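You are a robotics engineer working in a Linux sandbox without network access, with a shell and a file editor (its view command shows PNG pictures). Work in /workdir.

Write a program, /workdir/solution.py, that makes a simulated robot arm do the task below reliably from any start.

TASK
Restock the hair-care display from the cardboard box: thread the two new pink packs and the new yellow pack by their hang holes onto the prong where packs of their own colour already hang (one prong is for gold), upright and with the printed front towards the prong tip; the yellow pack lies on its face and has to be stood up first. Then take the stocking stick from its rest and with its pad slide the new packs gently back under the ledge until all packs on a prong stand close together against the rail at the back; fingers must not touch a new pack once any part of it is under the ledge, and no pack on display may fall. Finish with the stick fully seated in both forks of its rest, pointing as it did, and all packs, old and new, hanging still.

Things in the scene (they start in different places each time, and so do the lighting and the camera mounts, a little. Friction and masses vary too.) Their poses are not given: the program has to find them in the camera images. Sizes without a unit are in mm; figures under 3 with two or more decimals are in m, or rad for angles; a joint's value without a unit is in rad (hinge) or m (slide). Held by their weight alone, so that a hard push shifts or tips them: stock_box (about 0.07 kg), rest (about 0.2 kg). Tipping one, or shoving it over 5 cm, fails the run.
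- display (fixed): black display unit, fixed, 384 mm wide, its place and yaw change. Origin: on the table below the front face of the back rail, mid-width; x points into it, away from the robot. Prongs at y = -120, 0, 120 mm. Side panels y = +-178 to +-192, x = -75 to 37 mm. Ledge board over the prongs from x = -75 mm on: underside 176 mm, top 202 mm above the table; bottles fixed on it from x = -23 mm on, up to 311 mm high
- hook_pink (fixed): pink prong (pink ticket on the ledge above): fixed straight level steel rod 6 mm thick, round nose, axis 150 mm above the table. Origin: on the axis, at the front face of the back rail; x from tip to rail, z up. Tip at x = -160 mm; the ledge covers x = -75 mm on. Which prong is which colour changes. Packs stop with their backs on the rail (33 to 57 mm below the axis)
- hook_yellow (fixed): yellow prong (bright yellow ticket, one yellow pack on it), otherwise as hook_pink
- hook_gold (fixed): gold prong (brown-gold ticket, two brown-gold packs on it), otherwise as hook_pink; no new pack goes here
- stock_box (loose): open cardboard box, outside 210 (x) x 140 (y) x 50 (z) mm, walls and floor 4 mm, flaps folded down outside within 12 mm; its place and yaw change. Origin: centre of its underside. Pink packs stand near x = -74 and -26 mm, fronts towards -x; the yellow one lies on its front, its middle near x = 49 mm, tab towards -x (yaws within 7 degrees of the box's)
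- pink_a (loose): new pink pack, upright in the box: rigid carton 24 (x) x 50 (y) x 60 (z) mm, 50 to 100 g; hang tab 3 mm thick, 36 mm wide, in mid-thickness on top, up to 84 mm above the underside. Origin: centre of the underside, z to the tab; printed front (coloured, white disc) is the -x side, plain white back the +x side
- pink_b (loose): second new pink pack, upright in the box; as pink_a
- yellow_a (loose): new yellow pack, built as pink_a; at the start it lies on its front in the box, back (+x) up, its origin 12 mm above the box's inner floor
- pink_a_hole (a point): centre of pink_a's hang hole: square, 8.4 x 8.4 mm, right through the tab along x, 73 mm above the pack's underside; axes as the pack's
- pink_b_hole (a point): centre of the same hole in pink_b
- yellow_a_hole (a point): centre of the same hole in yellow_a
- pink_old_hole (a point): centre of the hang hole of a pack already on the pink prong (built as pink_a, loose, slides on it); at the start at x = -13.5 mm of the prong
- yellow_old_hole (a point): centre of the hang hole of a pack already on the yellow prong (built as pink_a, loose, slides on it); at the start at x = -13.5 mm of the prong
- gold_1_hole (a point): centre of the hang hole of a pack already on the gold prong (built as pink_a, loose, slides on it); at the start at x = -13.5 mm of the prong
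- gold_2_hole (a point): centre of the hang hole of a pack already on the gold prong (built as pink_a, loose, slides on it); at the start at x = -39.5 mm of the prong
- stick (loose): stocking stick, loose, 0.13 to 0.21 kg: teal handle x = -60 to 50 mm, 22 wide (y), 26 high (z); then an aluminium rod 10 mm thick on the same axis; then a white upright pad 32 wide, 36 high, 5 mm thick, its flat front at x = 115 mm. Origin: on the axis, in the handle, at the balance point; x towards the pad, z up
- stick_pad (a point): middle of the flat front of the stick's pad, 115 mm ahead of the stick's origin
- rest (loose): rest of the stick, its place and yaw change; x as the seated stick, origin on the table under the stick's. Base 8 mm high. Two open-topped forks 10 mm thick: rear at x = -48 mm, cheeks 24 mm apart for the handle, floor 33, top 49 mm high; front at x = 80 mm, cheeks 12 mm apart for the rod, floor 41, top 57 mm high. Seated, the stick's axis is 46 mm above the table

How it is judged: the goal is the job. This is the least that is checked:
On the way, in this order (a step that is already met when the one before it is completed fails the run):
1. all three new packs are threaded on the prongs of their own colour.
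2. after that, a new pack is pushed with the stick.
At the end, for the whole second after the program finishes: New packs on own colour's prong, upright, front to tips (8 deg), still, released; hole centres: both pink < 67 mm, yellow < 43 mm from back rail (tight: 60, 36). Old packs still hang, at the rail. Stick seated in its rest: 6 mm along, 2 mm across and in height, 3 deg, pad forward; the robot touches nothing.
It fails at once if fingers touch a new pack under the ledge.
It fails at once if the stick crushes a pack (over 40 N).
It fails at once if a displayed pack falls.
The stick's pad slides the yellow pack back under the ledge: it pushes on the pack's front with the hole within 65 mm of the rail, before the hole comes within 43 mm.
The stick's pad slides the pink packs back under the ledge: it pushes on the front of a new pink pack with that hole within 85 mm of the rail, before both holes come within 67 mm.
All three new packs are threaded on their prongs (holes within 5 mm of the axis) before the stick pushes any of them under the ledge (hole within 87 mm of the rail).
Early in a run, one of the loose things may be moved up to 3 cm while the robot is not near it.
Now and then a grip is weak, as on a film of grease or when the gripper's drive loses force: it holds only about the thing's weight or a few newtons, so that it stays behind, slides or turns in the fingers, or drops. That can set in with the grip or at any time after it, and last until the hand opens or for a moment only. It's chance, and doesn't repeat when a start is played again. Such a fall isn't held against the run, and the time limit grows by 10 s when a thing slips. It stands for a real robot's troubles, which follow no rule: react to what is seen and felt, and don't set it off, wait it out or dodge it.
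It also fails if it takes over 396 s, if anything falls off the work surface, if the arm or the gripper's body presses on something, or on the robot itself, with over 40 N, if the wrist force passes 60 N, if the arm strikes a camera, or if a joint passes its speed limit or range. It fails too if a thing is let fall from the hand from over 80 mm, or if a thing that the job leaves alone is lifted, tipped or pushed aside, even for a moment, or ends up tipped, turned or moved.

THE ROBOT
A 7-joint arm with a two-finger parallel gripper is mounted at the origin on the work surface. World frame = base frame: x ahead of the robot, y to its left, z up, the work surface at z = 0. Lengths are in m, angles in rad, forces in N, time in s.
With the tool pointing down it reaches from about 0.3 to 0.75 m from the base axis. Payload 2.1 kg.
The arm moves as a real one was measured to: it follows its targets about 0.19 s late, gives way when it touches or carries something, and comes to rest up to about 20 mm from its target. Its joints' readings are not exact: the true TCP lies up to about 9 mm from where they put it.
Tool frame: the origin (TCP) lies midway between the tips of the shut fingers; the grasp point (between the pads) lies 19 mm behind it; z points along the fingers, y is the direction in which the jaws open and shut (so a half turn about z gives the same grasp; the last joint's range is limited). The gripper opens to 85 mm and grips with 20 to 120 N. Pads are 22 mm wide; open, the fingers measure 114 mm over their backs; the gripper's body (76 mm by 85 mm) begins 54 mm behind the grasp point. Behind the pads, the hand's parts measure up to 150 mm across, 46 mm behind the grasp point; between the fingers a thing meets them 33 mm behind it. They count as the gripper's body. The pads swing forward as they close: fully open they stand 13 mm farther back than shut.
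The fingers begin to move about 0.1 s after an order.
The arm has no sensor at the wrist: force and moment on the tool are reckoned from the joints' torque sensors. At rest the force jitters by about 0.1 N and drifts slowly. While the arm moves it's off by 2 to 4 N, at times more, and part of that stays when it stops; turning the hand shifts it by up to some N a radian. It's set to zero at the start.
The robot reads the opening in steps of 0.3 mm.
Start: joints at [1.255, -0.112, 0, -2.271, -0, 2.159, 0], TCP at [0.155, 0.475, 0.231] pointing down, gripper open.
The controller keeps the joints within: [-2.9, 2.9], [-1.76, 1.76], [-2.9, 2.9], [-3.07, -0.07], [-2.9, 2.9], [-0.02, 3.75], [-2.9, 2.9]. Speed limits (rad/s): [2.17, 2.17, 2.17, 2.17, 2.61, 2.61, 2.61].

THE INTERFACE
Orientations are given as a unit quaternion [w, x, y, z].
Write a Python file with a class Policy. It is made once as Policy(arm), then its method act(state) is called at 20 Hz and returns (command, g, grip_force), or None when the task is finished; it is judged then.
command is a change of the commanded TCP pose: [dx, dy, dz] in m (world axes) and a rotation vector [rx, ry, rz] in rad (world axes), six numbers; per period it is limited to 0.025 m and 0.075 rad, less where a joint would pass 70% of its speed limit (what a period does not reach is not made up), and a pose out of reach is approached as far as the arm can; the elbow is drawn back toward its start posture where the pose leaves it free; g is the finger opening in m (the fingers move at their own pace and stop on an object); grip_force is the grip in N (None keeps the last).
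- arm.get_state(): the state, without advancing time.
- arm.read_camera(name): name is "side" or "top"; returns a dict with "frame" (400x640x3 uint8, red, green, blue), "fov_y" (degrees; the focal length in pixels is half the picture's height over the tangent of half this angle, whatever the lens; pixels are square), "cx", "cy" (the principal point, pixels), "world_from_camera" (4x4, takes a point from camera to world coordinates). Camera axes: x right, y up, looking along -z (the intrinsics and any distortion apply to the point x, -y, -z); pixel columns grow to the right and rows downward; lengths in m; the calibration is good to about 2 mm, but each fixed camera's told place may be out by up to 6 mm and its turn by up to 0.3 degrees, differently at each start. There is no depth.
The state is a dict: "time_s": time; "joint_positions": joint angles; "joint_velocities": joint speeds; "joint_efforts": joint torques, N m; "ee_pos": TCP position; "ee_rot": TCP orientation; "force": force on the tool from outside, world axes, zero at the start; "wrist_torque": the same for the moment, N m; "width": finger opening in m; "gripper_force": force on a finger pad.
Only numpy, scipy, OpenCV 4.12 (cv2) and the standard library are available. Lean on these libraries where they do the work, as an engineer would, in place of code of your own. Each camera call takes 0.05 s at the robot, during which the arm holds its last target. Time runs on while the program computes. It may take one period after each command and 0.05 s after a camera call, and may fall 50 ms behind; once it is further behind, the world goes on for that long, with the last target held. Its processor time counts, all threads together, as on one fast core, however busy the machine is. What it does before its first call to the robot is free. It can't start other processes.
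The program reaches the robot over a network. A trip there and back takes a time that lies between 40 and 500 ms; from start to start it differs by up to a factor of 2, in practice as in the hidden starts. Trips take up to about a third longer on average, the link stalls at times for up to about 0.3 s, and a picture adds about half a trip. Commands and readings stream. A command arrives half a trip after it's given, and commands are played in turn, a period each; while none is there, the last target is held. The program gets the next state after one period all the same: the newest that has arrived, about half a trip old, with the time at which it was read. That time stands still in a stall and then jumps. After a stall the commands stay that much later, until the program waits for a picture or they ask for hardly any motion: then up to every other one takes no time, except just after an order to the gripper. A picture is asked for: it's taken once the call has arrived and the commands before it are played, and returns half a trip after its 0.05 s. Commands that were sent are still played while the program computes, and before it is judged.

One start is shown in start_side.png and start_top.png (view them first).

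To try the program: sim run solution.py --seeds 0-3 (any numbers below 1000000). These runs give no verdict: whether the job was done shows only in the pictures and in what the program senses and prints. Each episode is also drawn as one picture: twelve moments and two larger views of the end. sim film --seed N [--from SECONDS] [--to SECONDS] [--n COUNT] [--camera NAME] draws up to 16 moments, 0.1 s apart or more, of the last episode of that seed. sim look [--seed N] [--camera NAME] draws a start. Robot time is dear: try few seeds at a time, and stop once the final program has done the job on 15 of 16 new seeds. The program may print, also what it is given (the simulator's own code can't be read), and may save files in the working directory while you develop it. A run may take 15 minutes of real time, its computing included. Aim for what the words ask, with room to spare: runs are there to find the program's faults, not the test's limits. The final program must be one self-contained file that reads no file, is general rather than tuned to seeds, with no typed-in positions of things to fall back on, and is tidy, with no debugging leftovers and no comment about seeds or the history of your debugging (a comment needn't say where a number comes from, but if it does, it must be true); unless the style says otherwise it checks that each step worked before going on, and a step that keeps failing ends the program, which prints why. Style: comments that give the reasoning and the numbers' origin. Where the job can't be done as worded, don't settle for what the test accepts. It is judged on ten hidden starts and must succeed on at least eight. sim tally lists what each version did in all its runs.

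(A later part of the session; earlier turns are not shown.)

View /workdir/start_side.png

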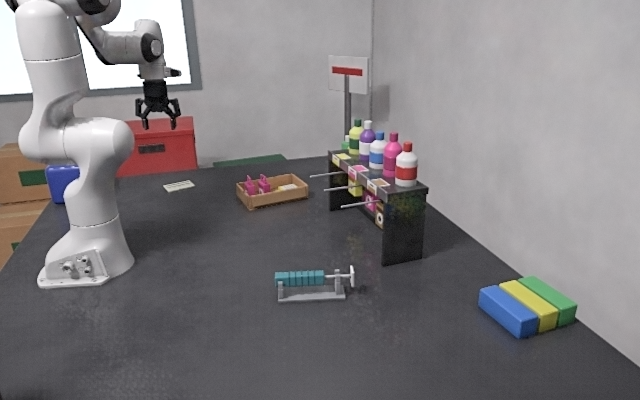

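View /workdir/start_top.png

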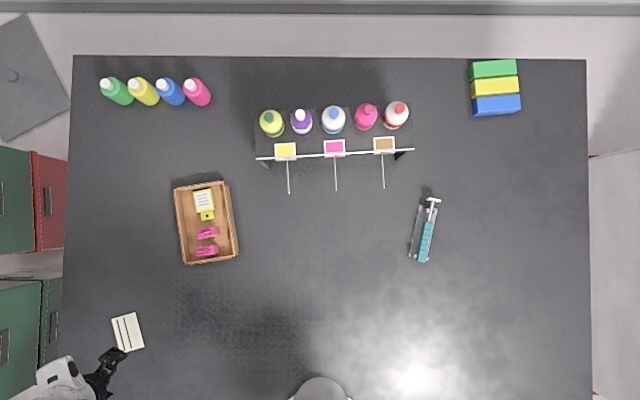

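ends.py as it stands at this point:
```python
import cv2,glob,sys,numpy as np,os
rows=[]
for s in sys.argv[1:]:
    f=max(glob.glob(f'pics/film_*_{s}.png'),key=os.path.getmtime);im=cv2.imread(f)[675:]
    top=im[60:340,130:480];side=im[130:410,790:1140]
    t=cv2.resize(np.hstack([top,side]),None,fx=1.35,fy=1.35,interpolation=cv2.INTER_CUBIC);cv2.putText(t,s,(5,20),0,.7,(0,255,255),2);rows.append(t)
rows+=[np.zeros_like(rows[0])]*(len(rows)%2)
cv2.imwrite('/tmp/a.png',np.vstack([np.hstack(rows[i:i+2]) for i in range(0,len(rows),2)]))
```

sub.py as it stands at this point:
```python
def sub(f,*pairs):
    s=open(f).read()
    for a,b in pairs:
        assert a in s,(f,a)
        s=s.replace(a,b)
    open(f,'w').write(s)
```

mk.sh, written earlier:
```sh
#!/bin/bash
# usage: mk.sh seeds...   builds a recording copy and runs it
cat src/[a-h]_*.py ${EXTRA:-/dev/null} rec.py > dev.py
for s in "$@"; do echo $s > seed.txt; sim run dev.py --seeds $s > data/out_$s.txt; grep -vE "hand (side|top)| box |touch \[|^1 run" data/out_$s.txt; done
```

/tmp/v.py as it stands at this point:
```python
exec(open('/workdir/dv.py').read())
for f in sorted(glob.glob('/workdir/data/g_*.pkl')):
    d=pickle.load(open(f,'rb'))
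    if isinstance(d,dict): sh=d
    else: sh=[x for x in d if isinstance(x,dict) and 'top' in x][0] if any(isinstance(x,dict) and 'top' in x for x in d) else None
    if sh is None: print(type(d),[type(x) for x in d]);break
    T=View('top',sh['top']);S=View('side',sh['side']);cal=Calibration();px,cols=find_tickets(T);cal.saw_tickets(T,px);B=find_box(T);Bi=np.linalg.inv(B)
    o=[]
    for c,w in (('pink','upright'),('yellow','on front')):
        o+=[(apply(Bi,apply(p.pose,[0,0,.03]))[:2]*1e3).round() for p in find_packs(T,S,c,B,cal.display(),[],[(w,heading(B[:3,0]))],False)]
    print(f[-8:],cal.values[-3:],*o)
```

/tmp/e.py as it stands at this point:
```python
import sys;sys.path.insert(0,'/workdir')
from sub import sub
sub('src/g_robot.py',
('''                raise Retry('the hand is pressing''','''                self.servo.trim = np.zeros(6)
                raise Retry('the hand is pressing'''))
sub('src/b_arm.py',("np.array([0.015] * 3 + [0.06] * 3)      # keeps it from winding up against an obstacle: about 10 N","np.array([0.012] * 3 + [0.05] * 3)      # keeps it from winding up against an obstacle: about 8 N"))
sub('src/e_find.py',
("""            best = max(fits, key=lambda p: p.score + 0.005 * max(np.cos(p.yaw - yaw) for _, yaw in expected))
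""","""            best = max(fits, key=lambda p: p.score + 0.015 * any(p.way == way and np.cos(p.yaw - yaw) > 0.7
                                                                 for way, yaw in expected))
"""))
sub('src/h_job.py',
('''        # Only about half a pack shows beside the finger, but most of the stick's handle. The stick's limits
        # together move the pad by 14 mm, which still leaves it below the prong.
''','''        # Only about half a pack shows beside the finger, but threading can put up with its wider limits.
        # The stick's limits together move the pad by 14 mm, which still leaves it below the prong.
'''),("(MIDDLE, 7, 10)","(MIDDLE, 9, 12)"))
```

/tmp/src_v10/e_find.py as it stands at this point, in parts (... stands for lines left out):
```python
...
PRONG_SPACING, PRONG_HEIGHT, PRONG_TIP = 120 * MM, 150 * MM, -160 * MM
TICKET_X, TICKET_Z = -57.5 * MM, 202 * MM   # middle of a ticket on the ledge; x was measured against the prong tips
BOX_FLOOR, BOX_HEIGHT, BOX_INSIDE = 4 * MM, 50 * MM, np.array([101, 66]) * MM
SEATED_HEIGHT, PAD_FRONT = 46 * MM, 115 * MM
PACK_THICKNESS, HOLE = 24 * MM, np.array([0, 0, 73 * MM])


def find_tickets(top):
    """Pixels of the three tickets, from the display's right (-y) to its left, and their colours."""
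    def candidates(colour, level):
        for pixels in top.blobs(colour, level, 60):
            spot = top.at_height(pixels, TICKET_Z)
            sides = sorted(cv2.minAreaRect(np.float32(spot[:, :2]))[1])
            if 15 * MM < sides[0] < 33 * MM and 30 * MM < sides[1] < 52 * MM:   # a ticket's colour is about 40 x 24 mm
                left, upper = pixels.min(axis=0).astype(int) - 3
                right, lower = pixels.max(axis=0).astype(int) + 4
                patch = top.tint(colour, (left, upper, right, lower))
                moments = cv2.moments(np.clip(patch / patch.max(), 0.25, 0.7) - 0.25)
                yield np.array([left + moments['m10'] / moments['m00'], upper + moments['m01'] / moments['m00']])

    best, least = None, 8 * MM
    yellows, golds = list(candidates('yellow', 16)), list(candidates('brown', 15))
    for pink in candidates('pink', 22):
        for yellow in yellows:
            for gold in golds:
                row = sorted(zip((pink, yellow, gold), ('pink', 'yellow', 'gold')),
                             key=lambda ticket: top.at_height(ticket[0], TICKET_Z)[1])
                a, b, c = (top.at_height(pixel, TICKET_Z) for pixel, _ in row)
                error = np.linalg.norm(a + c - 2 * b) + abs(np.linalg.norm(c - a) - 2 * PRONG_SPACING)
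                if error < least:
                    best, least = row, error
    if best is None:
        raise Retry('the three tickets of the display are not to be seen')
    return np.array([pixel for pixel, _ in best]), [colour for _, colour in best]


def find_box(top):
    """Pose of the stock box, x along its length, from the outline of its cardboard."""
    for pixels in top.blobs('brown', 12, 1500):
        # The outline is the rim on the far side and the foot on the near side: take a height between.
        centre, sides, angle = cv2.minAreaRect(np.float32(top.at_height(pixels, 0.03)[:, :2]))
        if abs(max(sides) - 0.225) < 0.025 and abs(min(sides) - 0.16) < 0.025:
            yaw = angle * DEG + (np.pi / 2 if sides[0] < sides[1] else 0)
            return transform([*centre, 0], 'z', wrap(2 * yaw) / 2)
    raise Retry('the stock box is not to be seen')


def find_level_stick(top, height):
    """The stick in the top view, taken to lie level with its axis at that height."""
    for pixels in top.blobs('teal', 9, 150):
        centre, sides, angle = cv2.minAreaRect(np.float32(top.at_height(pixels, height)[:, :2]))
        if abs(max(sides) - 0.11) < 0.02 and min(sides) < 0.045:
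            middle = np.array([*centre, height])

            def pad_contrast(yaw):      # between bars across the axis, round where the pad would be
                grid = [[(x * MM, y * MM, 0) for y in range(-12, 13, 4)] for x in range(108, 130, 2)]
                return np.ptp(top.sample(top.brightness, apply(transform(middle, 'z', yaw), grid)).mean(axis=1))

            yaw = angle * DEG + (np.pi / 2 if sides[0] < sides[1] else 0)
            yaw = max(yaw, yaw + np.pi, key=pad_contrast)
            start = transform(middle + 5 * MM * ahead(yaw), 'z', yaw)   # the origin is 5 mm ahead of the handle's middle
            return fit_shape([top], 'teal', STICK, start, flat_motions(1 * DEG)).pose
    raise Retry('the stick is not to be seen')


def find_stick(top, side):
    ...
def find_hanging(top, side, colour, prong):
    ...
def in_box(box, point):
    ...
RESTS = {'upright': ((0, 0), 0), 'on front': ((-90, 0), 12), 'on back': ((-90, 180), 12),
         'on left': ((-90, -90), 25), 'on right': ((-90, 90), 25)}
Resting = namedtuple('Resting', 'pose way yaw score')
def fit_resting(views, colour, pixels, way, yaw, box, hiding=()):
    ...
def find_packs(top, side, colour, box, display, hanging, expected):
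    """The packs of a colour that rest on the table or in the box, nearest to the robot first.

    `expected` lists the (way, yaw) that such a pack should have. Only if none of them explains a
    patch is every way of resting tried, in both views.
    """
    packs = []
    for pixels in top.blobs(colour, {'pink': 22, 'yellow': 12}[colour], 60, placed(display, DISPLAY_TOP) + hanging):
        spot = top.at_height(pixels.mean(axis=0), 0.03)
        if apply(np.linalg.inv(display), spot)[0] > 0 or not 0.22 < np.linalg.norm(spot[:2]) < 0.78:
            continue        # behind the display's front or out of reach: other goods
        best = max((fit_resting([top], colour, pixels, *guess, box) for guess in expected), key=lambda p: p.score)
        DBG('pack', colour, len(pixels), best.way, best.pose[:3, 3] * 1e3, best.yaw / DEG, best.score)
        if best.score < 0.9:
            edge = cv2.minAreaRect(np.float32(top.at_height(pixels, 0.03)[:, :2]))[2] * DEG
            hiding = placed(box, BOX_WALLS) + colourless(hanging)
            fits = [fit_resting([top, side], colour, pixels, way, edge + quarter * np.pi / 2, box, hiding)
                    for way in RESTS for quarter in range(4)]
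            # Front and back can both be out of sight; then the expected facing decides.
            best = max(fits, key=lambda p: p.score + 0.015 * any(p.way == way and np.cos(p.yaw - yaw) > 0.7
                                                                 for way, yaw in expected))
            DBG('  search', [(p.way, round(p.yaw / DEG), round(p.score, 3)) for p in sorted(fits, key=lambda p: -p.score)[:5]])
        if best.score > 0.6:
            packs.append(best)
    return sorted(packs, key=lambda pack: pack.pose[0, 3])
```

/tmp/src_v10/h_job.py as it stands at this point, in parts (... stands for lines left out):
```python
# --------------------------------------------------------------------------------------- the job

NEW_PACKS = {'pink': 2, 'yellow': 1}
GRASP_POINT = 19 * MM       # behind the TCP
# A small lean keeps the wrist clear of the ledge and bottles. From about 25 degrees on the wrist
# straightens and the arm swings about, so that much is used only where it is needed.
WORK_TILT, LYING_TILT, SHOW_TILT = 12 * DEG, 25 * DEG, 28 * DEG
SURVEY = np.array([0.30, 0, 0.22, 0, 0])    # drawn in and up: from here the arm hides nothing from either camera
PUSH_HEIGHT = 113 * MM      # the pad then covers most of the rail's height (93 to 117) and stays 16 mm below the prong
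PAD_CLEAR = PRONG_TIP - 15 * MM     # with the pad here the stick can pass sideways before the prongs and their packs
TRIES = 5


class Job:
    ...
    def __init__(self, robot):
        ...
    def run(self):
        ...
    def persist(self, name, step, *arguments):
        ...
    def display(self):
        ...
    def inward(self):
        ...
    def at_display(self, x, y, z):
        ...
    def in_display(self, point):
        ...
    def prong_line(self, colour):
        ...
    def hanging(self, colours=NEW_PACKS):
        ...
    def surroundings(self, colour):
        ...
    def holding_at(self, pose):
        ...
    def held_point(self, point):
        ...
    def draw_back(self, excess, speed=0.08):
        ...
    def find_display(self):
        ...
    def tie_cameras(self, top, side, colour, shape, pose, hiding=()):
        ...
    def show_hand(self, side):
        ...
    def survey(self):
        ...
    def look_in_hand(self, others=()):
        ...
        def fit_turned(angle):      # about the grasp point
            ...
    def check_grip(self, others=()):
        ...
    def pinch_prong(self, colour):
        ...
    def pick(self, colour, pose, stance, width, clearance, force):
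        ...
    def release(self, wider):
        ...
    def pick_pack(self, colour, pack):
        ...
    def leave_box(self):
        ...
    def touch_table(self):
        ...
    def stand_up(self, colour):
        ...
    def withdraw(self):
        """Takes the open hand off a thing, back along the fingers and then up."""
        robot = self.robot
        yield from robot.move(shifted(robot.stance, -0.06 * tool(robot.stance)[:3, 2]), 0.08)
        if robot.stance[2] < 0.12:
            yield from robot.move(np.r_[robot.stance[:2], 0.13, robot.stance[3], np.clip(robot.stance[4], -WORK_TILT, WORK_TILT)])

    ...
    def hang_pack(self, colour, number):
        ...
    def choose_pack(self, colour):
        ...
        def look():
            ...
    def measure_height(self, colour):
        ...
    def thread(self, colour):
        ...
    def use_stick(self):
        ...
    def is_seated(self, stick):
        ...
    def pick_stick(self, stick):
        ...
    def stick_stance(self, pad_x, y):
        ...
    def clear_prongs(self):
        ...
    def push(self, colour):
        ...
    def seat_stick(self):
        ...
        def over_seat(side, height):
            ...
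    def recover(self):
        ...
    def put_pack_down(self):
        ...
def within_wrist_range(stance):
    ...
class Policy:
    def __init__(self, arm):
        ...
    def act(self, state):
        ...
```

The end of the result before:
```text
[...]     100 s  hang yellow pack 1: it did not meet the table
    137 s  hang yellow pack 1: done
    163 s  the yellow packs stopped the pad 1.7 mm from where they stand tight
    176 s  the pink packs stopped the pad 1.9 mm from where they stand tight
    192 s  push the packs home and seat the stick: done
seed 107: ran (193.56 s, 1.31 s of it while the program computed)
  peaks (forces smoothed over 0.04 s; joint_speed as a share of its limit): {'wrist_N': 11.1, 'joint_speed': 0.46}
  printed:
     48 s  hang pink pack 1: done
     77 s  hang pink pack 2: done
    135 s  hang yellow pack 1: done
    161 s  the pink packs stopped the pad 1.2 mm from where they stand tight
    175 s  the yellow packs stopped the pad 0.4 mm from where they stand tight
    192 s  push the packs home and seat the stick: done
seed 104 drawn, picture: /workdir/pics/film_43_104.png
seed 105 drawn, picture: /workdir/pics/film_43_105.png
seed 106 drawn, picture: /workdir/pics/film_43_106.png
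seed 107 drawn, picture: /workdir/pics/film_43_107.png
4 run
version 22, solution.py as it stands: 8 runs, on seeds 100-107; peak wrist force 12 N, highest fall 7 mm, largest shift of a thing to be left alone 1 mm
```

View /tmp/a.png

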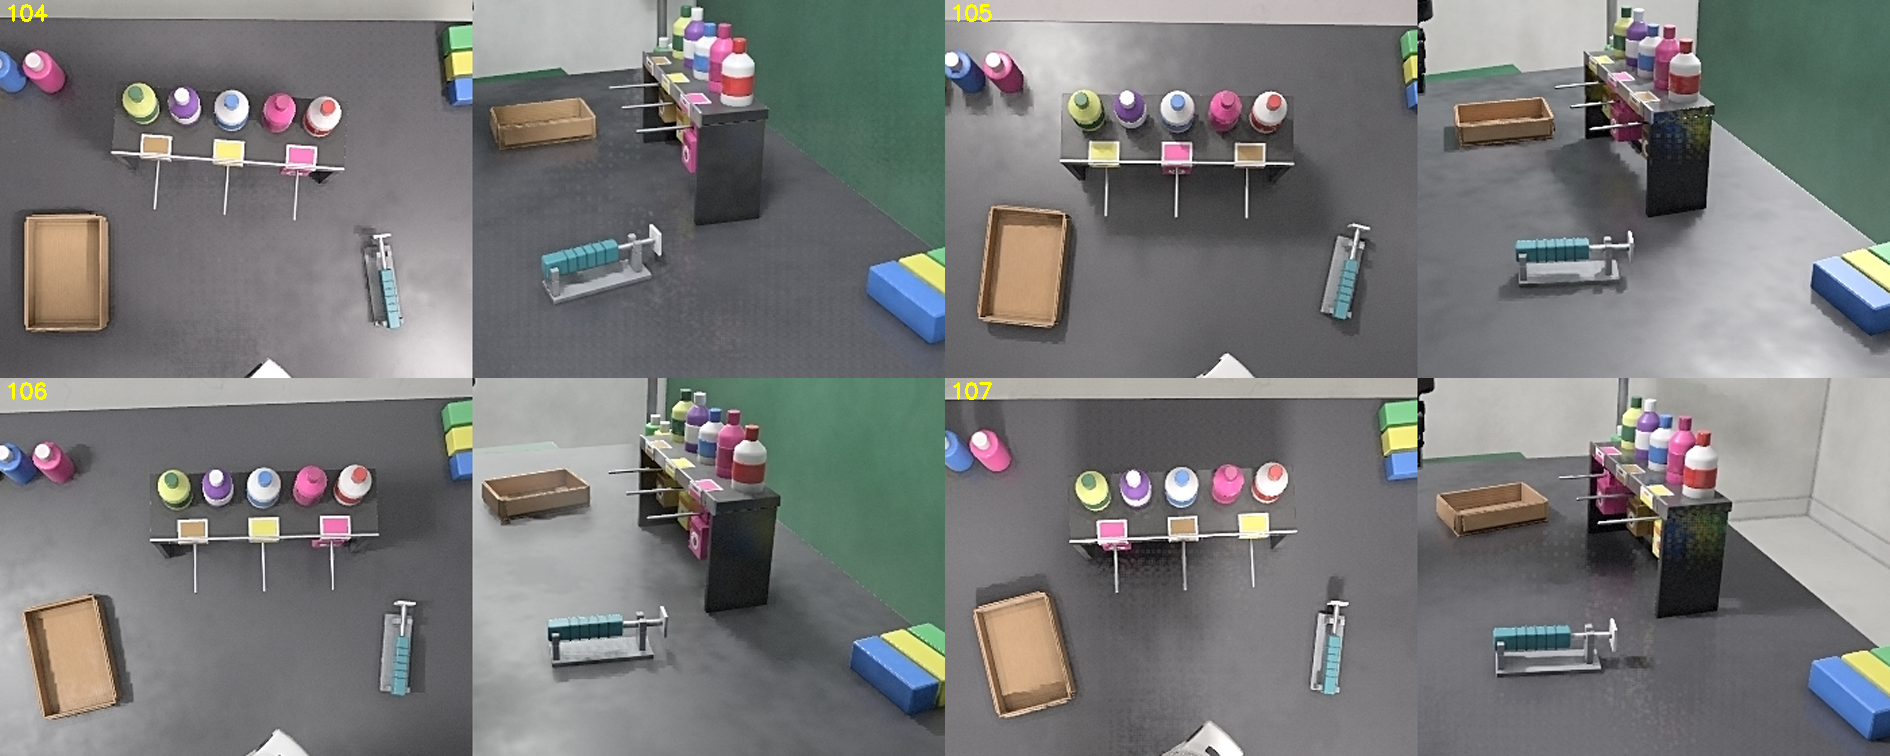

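```bash
cd /workdir && sim film --seed 106 --from 96 --to 104 --n 6 --camera side; sim run solution.py --seeds 108-111 | tee data/final_c.txt | grep -v "by touch: done\|table: done"; python3 ends.py 108 109 110 111; sim tally | tail -1; ls -t pics/part_*106* | head -1
```

View /tmp/a.png

```text
picture: /workdir/pics/part_5_106.png
seed 108: ran (219.82 s, 6.05 s of it while the program computed)
  peaks (forces smoothed over 0.04 s; joint_speed as a share of its limit): {'wrist_N': 10.93, 'joint_speed': 0.45}
  printed:
     48 s  hang pink pack 1: done
     77 s  hang pink pack 2: done
     91 s  hang yellow pack 1: the grip has gone weak
    159 s  hang yellow pack 1: done
    187 s  the pink packs stopped the pad 0.8 mm from where they stand tight
    202 s  the yellow packs stopped the pad 1.2 mm from where they stand tight
    218 s  push the packs home and seat the stick: done
seed 109: ran (206.89 s, 1.17 s of it while the program computed)
  peaks (forces smoothed over 0.04 s; joint_speed as a share of its limit): {'wrist_N': 10.81, 'joint_speed': 0.47}
  printed:
     49 s  hang pink pack 1: done
     57 s  hang pink pack 2: the grip has gone weak
     91 s  hang pink pack 2: done
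    149 s  hang yellow pack 1: done
    177 s  the pink packs stopped the pad 1.1 mm from where they stand tight
    191 s  the yellow packs stopped the pad 1.3 mm from where they stand tight
    205 s  push the packs home and seat the stick: done
seed 110: ran (172.44 s, 1.94 s of it while the program computed)
  peaks (forces smoothed over 0.04 s; joint_speed as a share of its limit): {'wrist_N': 10.45, 'joint_speed': 0.47}
  printed:
     51 s  hang pink pack 1: done
     81 s  hang pink pack 2: done
    138 s  hang yellow pack 1: done
    142 s  push the packs home and seat the stick: the two cameras disagree about the stick
    147 s  push the packs home and seat the stick: the two cameras disagree about the stick
    153 s  push the packs home and seat the stick: the two cameras disagree about the stick
    159 s  push the packs home and seat the stick: the two cameras disagree about the stick
    165 s  push the packs home and seat the stick: the two cameras disagree about the stick
    171 s  push the packs home and seat the stick: the two cameras disagree about the stick
    giving up: could not push the packs home and seat the stick in 6 tries
seed 111: ran (206.03 s, 1.18 s of it while the program computed)
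  peaks (forces smoothed over 0.04 s; joint_speed as a share of its limit): {'wrist_N': 10.62, 'joint_speed': 0.48}
  printed:
     47 s  hang pink pack 1: done
     55 s  hang pink pack 2: the grip has gone weak
     88 s  hang pink pack 2: done
    148 s  hang yellow pack 1: done
    175 s  the pink packs stopped the pad 0.2 mm from where they stand tight
    188 s  the yellow packs stopped the pad 0.2 mm from where they stand tight
    204 s  push the packs home and seat the stick: done
seed 108 drawn, picture: /workdir/pics/film_47_108.png
seed 109 drawn, picture: /workdir/pics/film_47_109.png
seed 110 drawn, picture: /workdir/pics/film_47_110.png
seed 111 drawn, picture: /workdir/pics/film_47_111.png
4 run
version 22, solution.py as it stands: 12 runs, on seeds 100-111; peak wrist force 12 N, highest fall 7 mm, largest shift of a thing to be left alone 9 mm
pics/part_5_106.png
```

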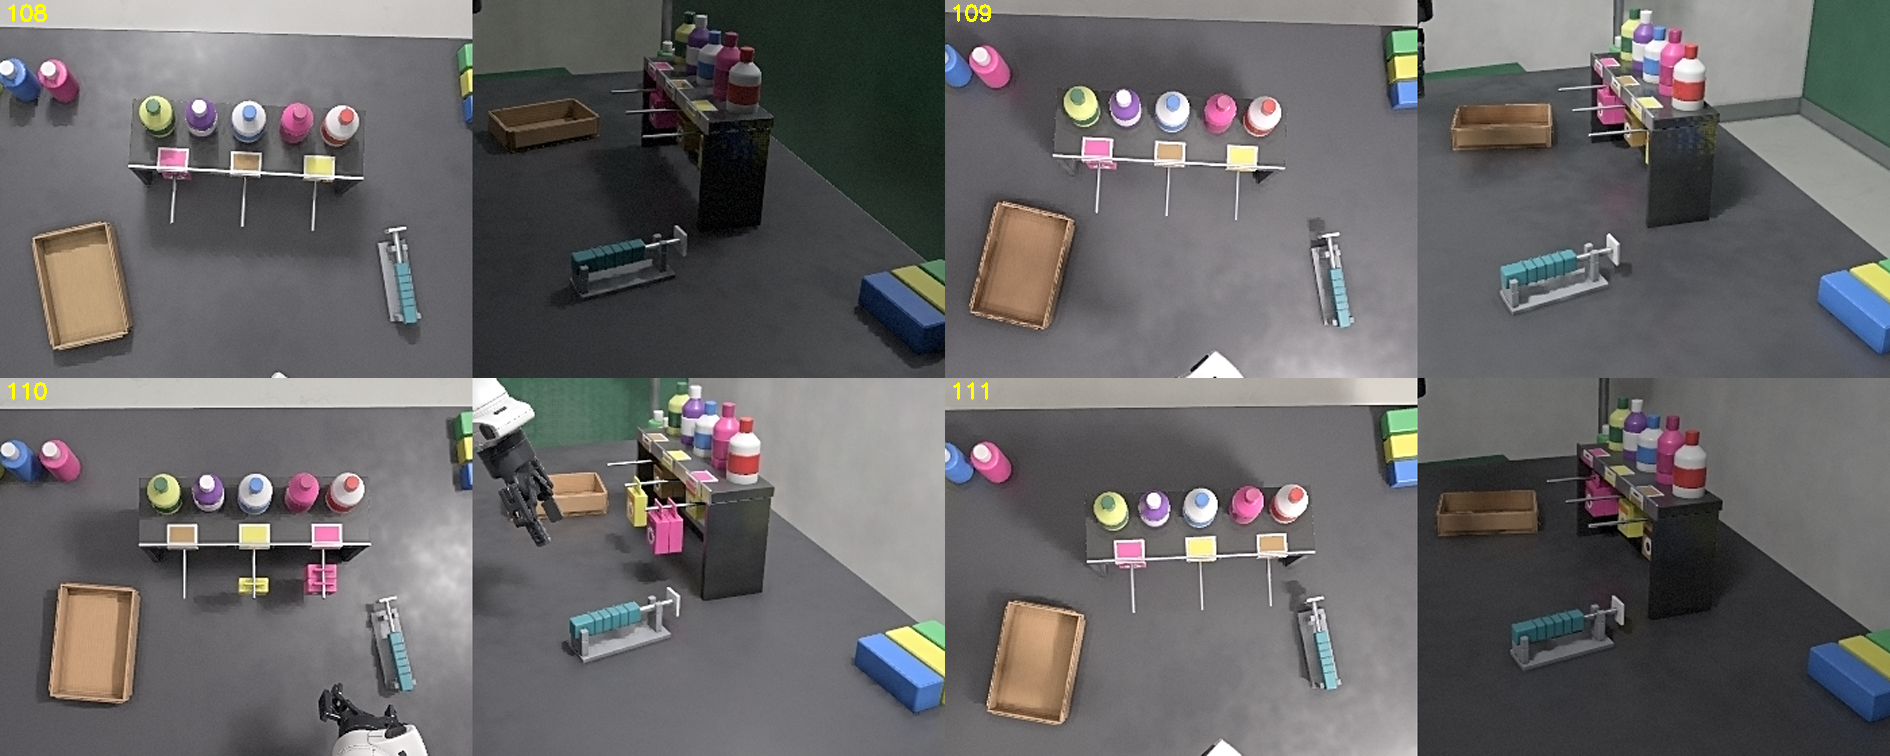

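```bash
cd /workdir && cat grab.py; cat > /tmp/x.py <<'E'
def _run(self):
    yield from self.robot.tick()
    self.find_display()
    yield from self.show_hand(+1)
    yield from self.survey()
    stick = find_level_stick(self.top, SEATED_HEIGHT);print(stick)
    find_stick(self.top,self.side)
Job.run=_run
E
EXTRA=/tmp/x.py ./mk.sh 110; for s in 108 109 111; do sim look --seed $s --camera top; done
```

View /workdir/pics/part_5_106.png

```text
import numpy as np, pickle, time, os
class Policy:
    def __init__(s, arm):
        s.arm=arm
    def act(s, st):
        d={'st':st,'top':[],'side':[]}
        for i in range(2):
            for c in ('top','side'):
                d[c].append(s.arm.read_camera(c)); print(s.arm.get_state()['time_s'])
        n=len([f for f in os.listdir('data') if f.startswith('g')])
        tag='%08x'%(hash(d['top'][0]['world_from_camera'].tobytes())&0xffffffff) if hasattr(d['top'][0]['world_from_camera'],'tobytes') else str(n)
        pickle.dump(d,open('data/g_%s.pkl'%tag,'wb'))
        print(tag,st)
        for c in ('top','side'): print({k:v for k,v in d[c][0].items() if k!='frame'})
        return None
seed 110: ran (8.87 s, 0.33 s of it while the program computed)
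  peaks (forces smoothed over 0.04 s; joint_speed as a share of its limit): {'wrist_N': 1.29, 'joint_speed': 0.4}
  printed:
    0.0 tie teal [97.31  6.33 -2.08] 0.54
    6.4 hanging pink 0 0.0 -0.86999995 []
    6.4 hanging yellow 0 0.20730469 3.0828052 []
    [[ 1.   -0.06  0.    0.25]
     [ 0.06  1.    0.    0.86]
     [ 0.    0.    1.    0.05]
     [ 0.    0.    0.    1.  ]]
    6.4 stick [253.89 855.55  56.2 ] [4.11 1.72 0.02] [0.65, 0.63]
    giving up: the two cameras disagree about the stick
seed 110 drawn, picture: /workdir/pics/film_48_110.png
picture: /workdir/pics/look_2.png
picture: /workdir/pics/look_3.png
picture: /workdir/pics/look_4.png
```

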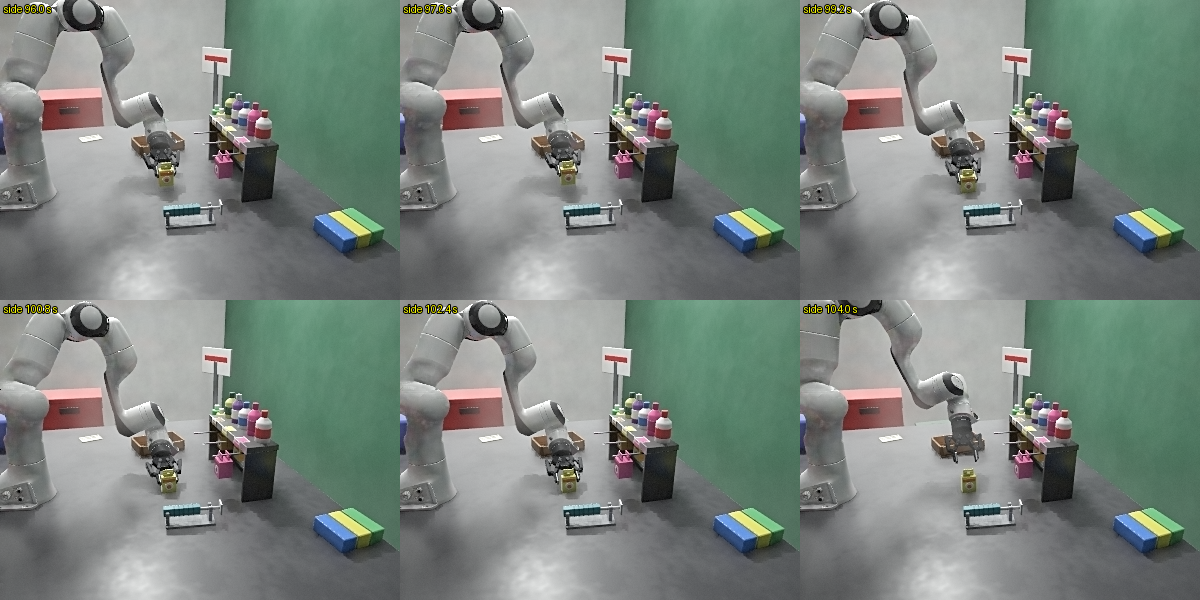

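```bash
cd /workdir && export OMP_NUM_THREADS=1 OPENBLAS_NUM_THREADS=1; cat > /tmp/v.py <<'E'
exec(open('/workdir/dv.py').read())
import os
log,pics=pickle.load(open('/workdir/data/run_110.pkl','rb'))
ims=[pics[0][1]['frame'][...,::-1].copy()]
for s,l in ((108,2),(109,3),(111,4)):
    a=cv2.imread(f'pics/look_{l}.png');b=cv2.imread(f'pics/film_47_{s}.png')[675:,:600];print(a.shape,b.shape)
    ims.append(a[:400,:640] if a.shape[0]==400 else cv2.resize(a,(640,400)))
sheet(ims,2)
E
python3 /tmp/v.py
```

View /tmp/a.png

```text
(400, 640, 3) (450, 600, 3)
(400, 640, 3) (450, 600, 3)
(400, 640, 3) (450, 600, 3)
```

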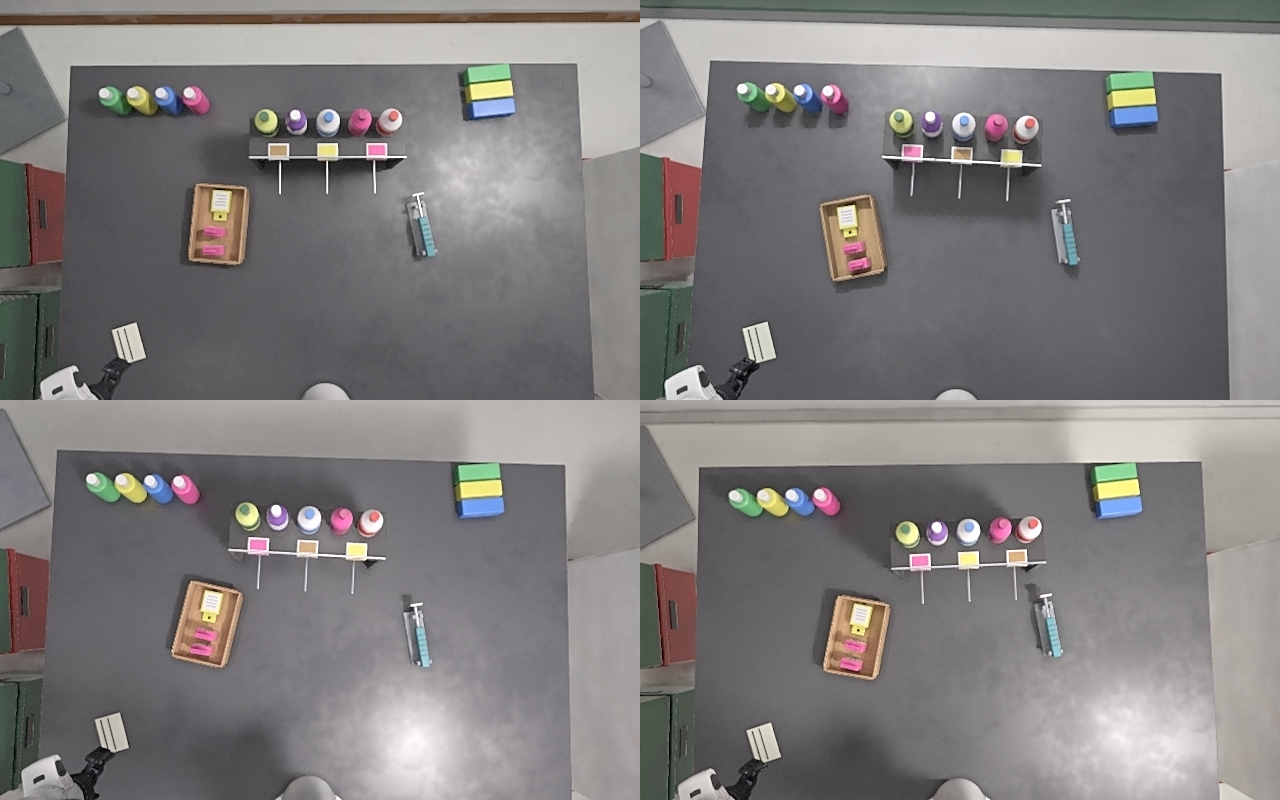

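```bash
cd /workdir && for s in 108 109 110 111; do sim film --seed $s --from 0 --to 170 --n 9 --camera top; done; python3 - <<'E'
import cv2,glob,os,numpy as np
for s in (108,109,111,110):
    f=max(glob.glob(f'/workdir/pics/part_*_{s}.png'),key=os.path.getmtime);im=cv2.imread(f);print(s,im.shape)
    h,w=im.shape[0]//3,im.shape[1]//3
    for i in range(9):
        t=im[i//3*h:(i//3+1)*h,i%3*w:(i%3+1)*w];y=cv2.cvtColor(t,cv2.COLOR_BGR2YCrCb).astype('f4');c=y[...,1:]-np.median(y[150:,60:340,1:],axis=(0,1))
        o=[]
        for m,roi in ((c@[.65,-.75]>12,(slice(110,230),slice(60,170))),(c@[-1,0]>9,(slice(130,230),slice(240,330)))):
            k=np.zeros(m.shape,'u1');k[roi]=m[roi];n,l,st,_=cv2.connectedComponentsWithStats(k)
            if n>1:
                j=1+st[1:,4].argmax();r=cv2.minAreaRect(cv2.findNonZero(np.uint8(l==j)));o.append('(%.1f %.1f) %.0fx%.0f %.1f'%(*r[0],*r[1],r[2]))
        print('  ',i,*o,sep='   ')
E
```

```text
picture: /workdir/pics/part_6_108.png
picture: /workdir/pics/part_7_109.png
picture: /workdir/pics/part_8_110.png
picture: /workdir/pics/part_9_111.png
108 (900, 1200, 3)
     0   (128.2 180.4) 59x42 79.9   (286.3 185.0) 31x8 80.1
     1   (128.2 180.4) 59x42 79.7   (286.3 185.0) 31x8 80.1
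     2   (128.0 180.4) 59x41 79.7   (286.3 185.0) 31x8 80.5
     3   (128.3 180.4) 59x41 80.2   (286.3 185.0) 31x8 80.5
     4   (127.8 176.9) 52x41 79.9   (286.3 185.0) 31x8 80.1
     5   (126.1 177.3) 52x41 78.3   (286.3 185.0) 31x8 80.1
     6   (126.2 180.7) 59x42 78.7   (286.3 185.0) 31x8 80.1
     7   (126.2 180.7) 59x42 78.7   (286.4 185.0) 31x7 80.1
     8   (126.2 180.7) 59x42 78.7   (285.0 176.2) 13x7 78.7
109 (900, 1200, 3)
     0   (124.3 170.4) 42x59 14.0   (280.8 187.0) 29x8 81.3
     1   (124.3 170.4) 41x58 14.0   (280.8 187.0) 29x8 81.3
     2   (121.8 170.2) 36x58 14.0   (280.9 187.0) 29x8 81.3
     3   (124.5 170.6) 41x59 14.0   (280.8 187.0) 29x8 81.3
     4   (121.4 170.1) 35x58 14.0   (280.9 187.0) 29x8 81.3
     5   (124.2 170.7) 41x58 14.0   (280.8 187.0) 29x8 81.3
     6   (124.3 170.7) 41x58 14.0   (280.9 187.0) 29x8 81.9
     7   (124.1 170.5) 42x59 13.4   (280.9 187.0) 29x8 82.4
     8   (123.9 170.7) 40x58 14.6
111 (900, 1200, 3)
     0   (131.2 180.0) 42x58 10.3   (274.2 179.8) 30x8 78.7
     1   (131.3 180.1) 41x59 10.2   (274.2 179.8) 30x8 78.7
     2   (131.1 180.1) 41x58 11.3   (274.2 179.8) 30x8 78.7
     3   (131.3 180.0) 41x58 10.3   (274.1 179.7) 30x8 78.7
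     4   (131.1 180.2) 41x58 11.3   (274.1 179.7) 30x8 78.7
     5   (130.7 180.1) 41x58 9.5   (274.2 179.8) 30x8 78.7
     6   (130.9 180.2) 41x58 10.0   (274.2 179.8) 30x8 78.7
     7   (131.3 180.0) 41x58 10.7   (274.2 179.8) 30x8 78.7
     8   (131.2 180.2) 41x58 10.8
110 (900, 1200, 3)
     0   (132.7 170.3) 41x58 4.9   (283.9 179.6) 30x8 76.0
     1   (132.7 170.3) 41x58 4.9   (283.9 179.6) 30x8 76.0
     2   (132.7 170.3) 41x57 4.8   (283.9 179.6) 30x8 76.0
     3   (132.7 170.3) 41x57 4.8   (283.9 179.6) 30x8 76.0
     4   (132.8 170.3) 41x58 4.9   (284.0 179.6) 30x8 76.0
     5   (132.8 170.3) 41x58 4.9   (283.9 179.6) 30x8 76.0
     6   (132.7 170.3) 41x57 4.8   (283.9 179.6) 30x8 76.0
     7   (132.7 170.3) 41x57 4.8   (283.9 179.6) 30x8 76.0
     8   (132.7 170.3) 41x57 4.8   (283.9 179.6) 30x8 76.0
```

```bash
cd /workdir && sim film --seed 108 --from 82 --to 112 --n 16 --camera top; python3 - <<'E'
import cv2,glob,os,numpy as np
f=max(glob.glob(f'/workdir/pics/part_*_108.png'),key=os.path.getmtime);im=cv2.imread(f);print(im.shape)
h,w=im.shape[0]//4,im.shape[1]//4;k=w/400
T=[]
for i in range(16):
    t=im[i//4*h:(i//4+1)*h,i%4*w:(i%4+1)*w];t=cv2.resize(t[int(135*k):int(225*k),int(85*k):int(175*k)],(360,360),interpolation=cv2.INTER_CUBIC)
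    cv2.line(t,(62,0),(62,360),(0,255,0),1);cv2.line(t,(235,0),(235,360),(0,255,0),1);cv2.putText(t,str(82+2*i),(5,20),0,.7,(0,255,255),2);T.append(t)
cv2.imwrite('/tmp/a.png',np.vstack([np.hstack(T[i:i+4]) for i in range(0,16,4)]))
E
```

View /tmp/a.png

```text
picture: /workdir/pics/part_10_108.png
(900, 1200, 3)
```

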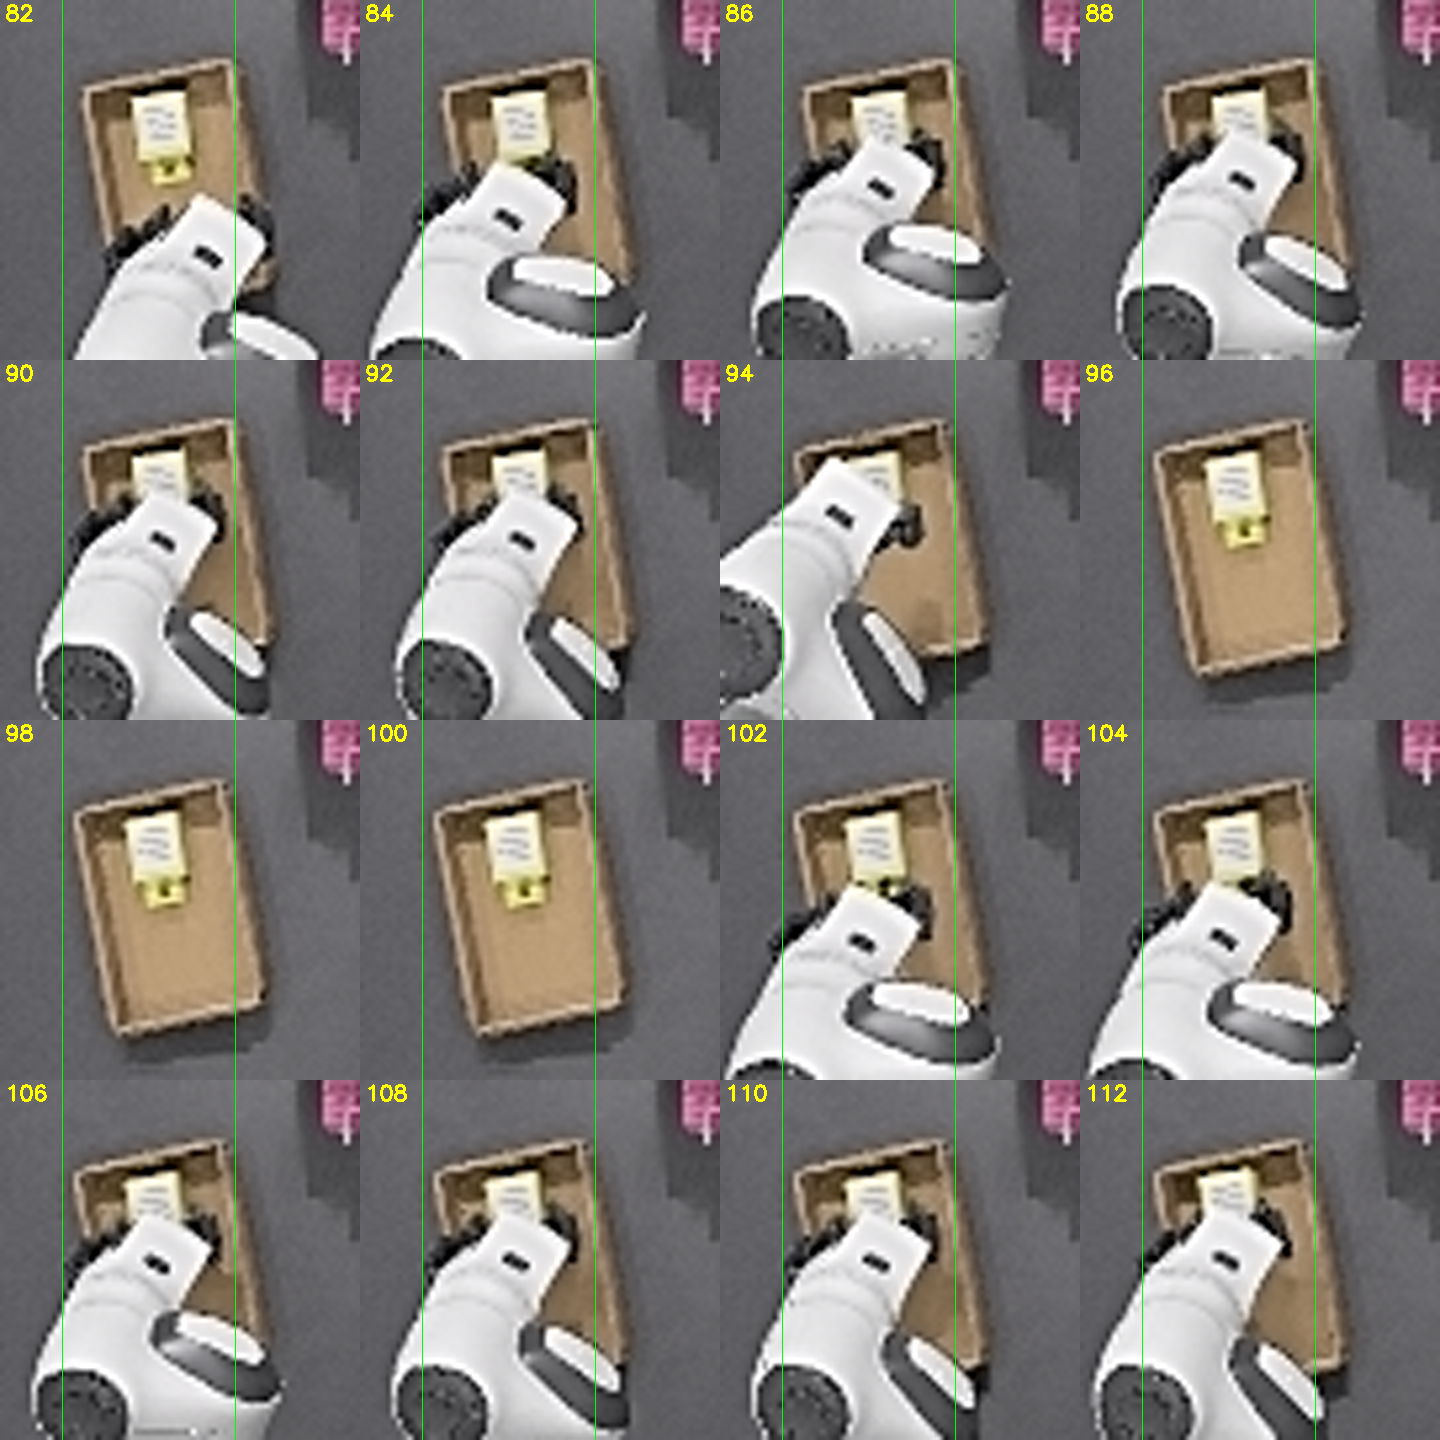

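```bash
cd /workdir && export OMP_NUM_THREADS=1 OPENBLAS_NUM_THREADS=1; cat > /tmp/e.py <<'E'
import sys;sys.path.insert(0,'/workdir')
from sub import sub
sub('src/e_find.py',
('''def find_tickets(top):''','''def in_reach(point):
    """Beyond the arm's reach stand other things of the same colours."""
    return 0.22 < np.linalg.norm(point[:2]) < 0.75


def find_tickets(top):'''),
("if abs(max(sides) - 0.225) < 0.025 and","if in_reach(centre) and abs(max(sides) - 0.225) < 0.025 and"),
("if abs(max(sides) - 0.11) < 0.02 and","if in_reach(centre) and abs(max(sides) - 0.11) < 0.02 and"),
('''spot)[0] > 0 or not 0.22 < np.linalg.norm(spot[:2]) < 0.78:
            continue        # behind the display's front or out of reach: other goods
''','''spot)[0] > 0 or not in_reach(spot):     # behind the rail: other goods
            continue
'''))
sub('src/h_job.py',
("12 * DEG, 25 * DEG, 28 * DEG","12 * DEG, 18 * DEG, 28 * DEG"),
('''        yield from robot.move(shifted(robot.stance, -0.06 * tool(robot.stance)[:3, 2]), 0.08)
''','''        # Slowly: in a fast move the hand strays sideways by as much as the fingers' clearance.
        yield from robot.move(shifted(robot.stance, -0.06 * tool(robot.stance)[:3, 2]), 0.035)
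'''))
E
python3 /tmp/e.py; cat > screen.py <<'E'
import pickle,os
class Policy:
    def __init__(s,arm): s.arm=arm
    def act(s,st):
        d={'st':st,'top':[s.arm.read_camera('top')],'side':[s.arm.read_camera('side')]}
        pickle.dump(d,open('data/h_%08x.pkl'%(hash(tuple(map(float,sum(map(list,d['top'][0]['world_from_camera']),[]))))&0xffffffff),'wb'))
E
sim run screen.py --seeds 200-229 | tail -1; cat > chk.py <<'E'
exec(open('/workdir/dv.py').read())
sc=[]
def DBG(*a):
    if a[0]=='stick': sc.append(max(a[-1]))
    if a[0]=='  search': sc.append('SEARCH')
    if a[0]=='hanging': sc.append((a[2],round(float(a[3]))))
L=[pickle.load(open(f,'rb')) for f in sorted(glob.glob('/workdir/data/[gh]_*.pkl'))]
L=[(d['top'][0],d['side'][0]) for d in L]+[(lambda p:(p[0][1],p[1][1]))(pickle.load(open('/workdir/data/run_110.pkl','rb'))[1])]
for i,(t,s) in enumerate(L):
  try:
    sc.clear();T=View('top',t);S=View('side',s);cal=Calibration();px,cols=find_tickets(T);cal.saw_tickets(T,px);B=find_box(T);Bi=np.linalg.inv(B)
    st=find_level_stick(T,.046);f=fit_shape([S],'teal',STICK_IN_REST,st,side_motions(st));cal.saw_twice(T,st[:3,3],S,f.pose[:3,3])
    for v in (T,S): v.pose=cal.camera(v)
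    st=find_stick(T,S);o=[]
    for c,w in (('pink','upright'),('yellow','on front')):
        o+=['%s%s %.2f'%(p.way[:4],(apply(Bi,apply(p.pose,[0,0,.03]))[:2]*1e3).round().astype(int),p.score) for p in find_packs(T,S,c,B,cal.display(),[],[(w,heading(B[:3,0]))],False)]
    Di=np.linalg.inv(cal.display())
    print(i,''.join(c[0] for c in cols),cal.values[-3:],'box',apply(Di,B[:3,3])[:2],'stick',apply(Di,st[:3,3])[:2],'%.0f %.2f'%(heading(st[:3,0])/DEG,f.score),*sc,*o)
  except Retry as e: print(i,'FAIL',e)
E
python3 chk.py
```

```text
30 run
0 ygp [ 0.75 -0.02  0.05] box [-0.21  0.32] stick [-0.29 -0.27] 8 0.98 0.988 upri[-76  -8] 0.96 upri[-31   3] 0.98 on f[57 -6] 0.96
1 gyp [ 0.72 -0.03  0.02] box [-0.2   0.32] stick [-0.27 -0.26] 6 0.97 0.982 upri[-72   3] 0.99 upri[-24   3] 0.99 on f[62  4] 0.93
2 gpy [ 0.72 -0.   -0.08] box [-0.26  0.27] stick [-0.24 -0.29] -13 0.98 0.989 upri[-68  -4] 0.94 upri[-25   1] 0.98 on f[63 -8] 0.96
3 ypg [ 0.74  0.02 -0.04] box [-0.26  0.26] stick [-0.25 -0.34] -4 0.98 0.989 upri[-75  -8] 0.99 upri[-24  -6] 0.99 on f[61  0] 0.93
4 pyg [ 0.73 -0.02 -0.02] box [-0.23  0.31] stick [-0.27 -0.31] 9 0.98 0.99 upri[-75   7] 0.99 upri[-22  -8] 0.99 on f[65 -8] 0.93
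5 gyp [ 0.73  0.02 -0.05] box [-0.24  0.25] stick [-0.27 -0.32] -3 0.98 0.989 upri[-73  -6] 0.99 upri[-28   5] 0.99 on f[56 -1] 0.92
6 ypg [ 0.74 -0.02 -0.09] box [-0.26  0.31] stick [-0.24 -0.27] 11 0.98 0.989 upri[-73   6] 0.94 upri[-30   1] 0.97 on f[61 -6] 0.96
7 pgy [0.73 0.03 0.08] box [-0.21  0.33] stick [-0.29 -0.28] 9 0.98 0.99 upri[-72 -12] 0.97 upri[-24 -10] 0.98 on f[63 -3] 0.97
8 pgy [ 0.74 -0.01 -0.08] box [-0.27  0.28] stick [-0.27 -0.29] 12 0.99 0.989 upri[-72  -3] 0.99 upri[-23  -8] 0.99 on f[60 -9] 0.95
9 pyg [0.73 0.02 0.05] box [-0.23  0.27] stick [-0.3  -0.31] 2 0.99 0.988 upri[-74   4] 0.98 upri[-26   6] 0.99 on f[60  2] 0.94
10 pyg [ 0.75 -0.02 -0.07] box [-0.28  0.29] stick [-0.28 -0.27] 9 0.98 0.988 upri[-76   4] 0.97 upri[-30  -4] 0.99 on f[60  0] 0.95
11 pyg [ 0.73 -0.02 -0.08] box [-0.23  0.32] stick [-0.27 -0.28] 12 0.98 0.989 upri[-76   8] 0.99 upri[-28   7] 0.99 on f[57  1] 0.94
12 pgy [ 0.72 -0.01  0.01] box [-0.21  0.34] stick [-0.29 -0.29] -8 0.98 0.99 upri[-74   2] 0.98 upri[-27   6] 0.99 on f[64  4] 0.94
13 gyp [0.75 0.01 0.01] box [-0.22  0.31] stick [-0.27 -0.29] 15 0.98 0.987 upri[-70  -5] 0.98 upri[-19   4] 0.99 on f[63  7] 0.95
14 gyp [ 0.73 -0.02 -0.07] box [-0.27  0.29] stick [-0.27 -0.26] -2 0.99 0.99 upri[-73   0] 0.99 upri[-26   1] 0.99 on f[59  6] 0.94
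15 pyg [ 0.74 -0.03  0.08] box [-0.22  0.33] stick [-0.29 -0.22] 14 0.99 0.99 upri[-75  -2] 0.99 upri[-30   3] 0.99 on f[62  1] 0.95
16 ygp [ 0.74 -0.01 -0.04] box [-0.26  0.28] stick [-0.26 -0.29] 14 0.98 0.987 upri[-77 -10] 0.99 upri[-25   0] 0.99 on f[59  0] 0.91
17 gpy [ 0.73 -0.02  0.03] box [-0.23  0.31] stick [-0.3  -0.24] -6 0.96 0.985 upri[-66 -11] 0.97 upri[-24   1] 0.98 on f[65 -6] 0.96
18 gpy [ 0.73 -0.01 -0.02] box [-0.27  0.31] stick [-0.24 -0.3 ] -1 0.98 0.986 upri[-77  -2] 0.99 upri[-26  -6] 0.99 on f[62 -7] 0.92
19 pgy [0.75 0.   0.01] box [-0.25  0.31] stick [-0.3  -0.28] -3 0.99 0.988 upri[-75   0] 0.99 upri[-23  -2] 0.99 on f[62 -8] 0.93
20 gpy [ 0.74 -0.01 -0.04] box [-0.26  0.32] stick [-0.27 -0.28] -6 0.98 0.99 upri[-71  -5] 0.95 upri[-29   2] 0.96 on f[65  5] 0.93
21 ypg [ 0.74  0.   -0.06] box [-0.25  0.3 ] stick [-0.25 -0.34] 12 0.98 0.988 upri[-75   7] 0.98 upri[-27   9] 0.99 on f[60  9] 0.96
22 pgy [0.74 0.01 0.02] box [-0.23  0.33] stick [-0.31 -0.29] 3 0.96 0.99 upri[-76  -8] 0.98 upri[-30   3] 0.98 on f[61 -9] 0.96
23 gyp [0.74 0.01 0.06] box [-0.19  0.31] stick [-0.28 -0.29] -13 0.99 0.989 upri[-73   3] 0.98 upri[-29   5] 0.99 on f[58  7] 0.91
24 pyg [0.74 0.02 0.03] box [-0.23  0.28] stick [-0.28 -0.29] -3 0.99 0.991 upri[-77   2] 0.98 upri[-27  -2] 0.99 on f[57  3] 0.95
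25 gpy [0.75 0.   0.02] box [-0.22  0.29] stick [-0.3  -0.29] 11 0.97 0.986 upri[-75   0] 0.99 upri[-27   8] 0.99 on f[62  2] 0.95
26 pgy [ 0.74 -0.02  0.09] box [-0.19  0.36] stick [-0.3  -0.24] 1 0.98 0.987 upri[-75  -6] 0.99 upri[-24   0] 0.99 on f[63  2] 0.95
27 ypg [ 0.73 -0.01  0.04] box [-0.24  0.35] stick [-0.29 -0.25] -2 0.98 0.988 upri[-72  -5] 0.97 upri[-29  -6] 0.98 on f[60 -7] 0.96
28 pgy [ 0.75 -0.02 -0.06] box [-0.24  0.33] stick [-0.27 -0.25] -10 0.99 0.992 upri[-71  -7] 0.95 upri[-28  -9] 0.97 on f[59  1] 0.96
29 gpy [ 0.74  0.03 -0.04] box [-0.25  0.27] stick [-0.26 -0.3 ] 8 0.98 0.988 upri[-74   4] 0.98 upri[-29  -6] 0.99 on f[59 -7] 0.96
30 ypg [ 0.74 -0.01 -0.05] box [-0.27  0.31] stick [-0.28 -0.29] -7 0.98 0.988 upri[-72  -5] 0.97 upri[-27  -4] 0.99 on f[60 -8] 0.90
31 pgy [ 0.73 -0.02  0.02] box [-0.22  0.35] stick [-0.26 -0.27] 14 0.99 0.99 upri[-67  -5] 0.99 upri[-23   6] 0.98 on f[64 -2] 0.94
32 pgy [0.73 0.01 0.07] box [-0.19  0.31] stick [-0.31 -0.31] 10 0.98 0.988 upri[-74 -10] 0.98 upri[-25   0] 0.99 on f[60  3] 0.96
33 ygp [ 0.74 -0.01 -0.03] box [-0.26  0.29] stick [-0.3  -0.28] 8 0.98 0.989 upri[-70  -6] 0.98 upri[-25  -5] 0.99 on f[64 -1] 0.94
34 pgy [ 0.74  0.01 -0.05] box [-0.26  0.31] stick [-0.25 -0.33] -8 0.99 0.989 upri[-74   5] 0.99 upri[-25   2] 0.99 on f[62  2] 0.94
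35 pgy [ 0.72 -0.01  0.07] box [-0.23  0.35] stick [-0.29 -0.25] 13 0.99 0.99 upri[-75   7] 0.99 upri[-24   2] 0.99 on f[63  2] 0.93
36 gpy [ 0.73  0.01 -0.01] box [-0.24  0.3 ] stick [-0.29 -0.29] -6 0.99 0.988 upri[-72   2] 0.97 upri[-26   1] 0.99 on f[ 61 -12] 0.96
37 pyg [ 0.74 -0.02  0.05] box [-0.22  0.32] stick [-0.27 -0.24] 7 0.97 0.989 upri[-78 -10] 0.99 upri[-27   2] 0.99 on f[59 -1] 0.93
38 ygp [ 0.73 -0.   -0.09] box [-0.25  0.27] stick [-0.25 -0.3 ] -12 0.99 0.991 upri[-71   5] 0.99 upri[-23   9] 0.99 on f[65  6] 0.94
39 ygp [ 0.74 -0.01 -0.03] box [-0.23  0.29] stick [-0.29 -0.31] 10 0.98 0.989 upri[-79   7] 0.98 upri[-32  -8] 0.99 on f[62 -3] 0.96
40 gyp [ 0.74 -0.03  0.06] box [-0.25  0.34] stick [-0.31 -0.25] 13 0.98 0.989 upri[-75   5] 0.99 upri[-25   5] 0.99 on f[62  5] 0.94
41 gyp [0.74 0.   0.02] box [-0.25  0.27] stick [-0.29 -0.26] 9 0.98 0.99 upri[-72   0] 0.93 upri[-29   8] 0.98 on f[58  1] 0.96
42 pyg [ 0.74 -0.    0.  ] box [-0.24  0.3 ] stick [-0.26 -0.27] 13 0.99 0.989 upri[-66   6] 0.99 upri[-15   6] 0.99 on f[71  2] 0.96
```

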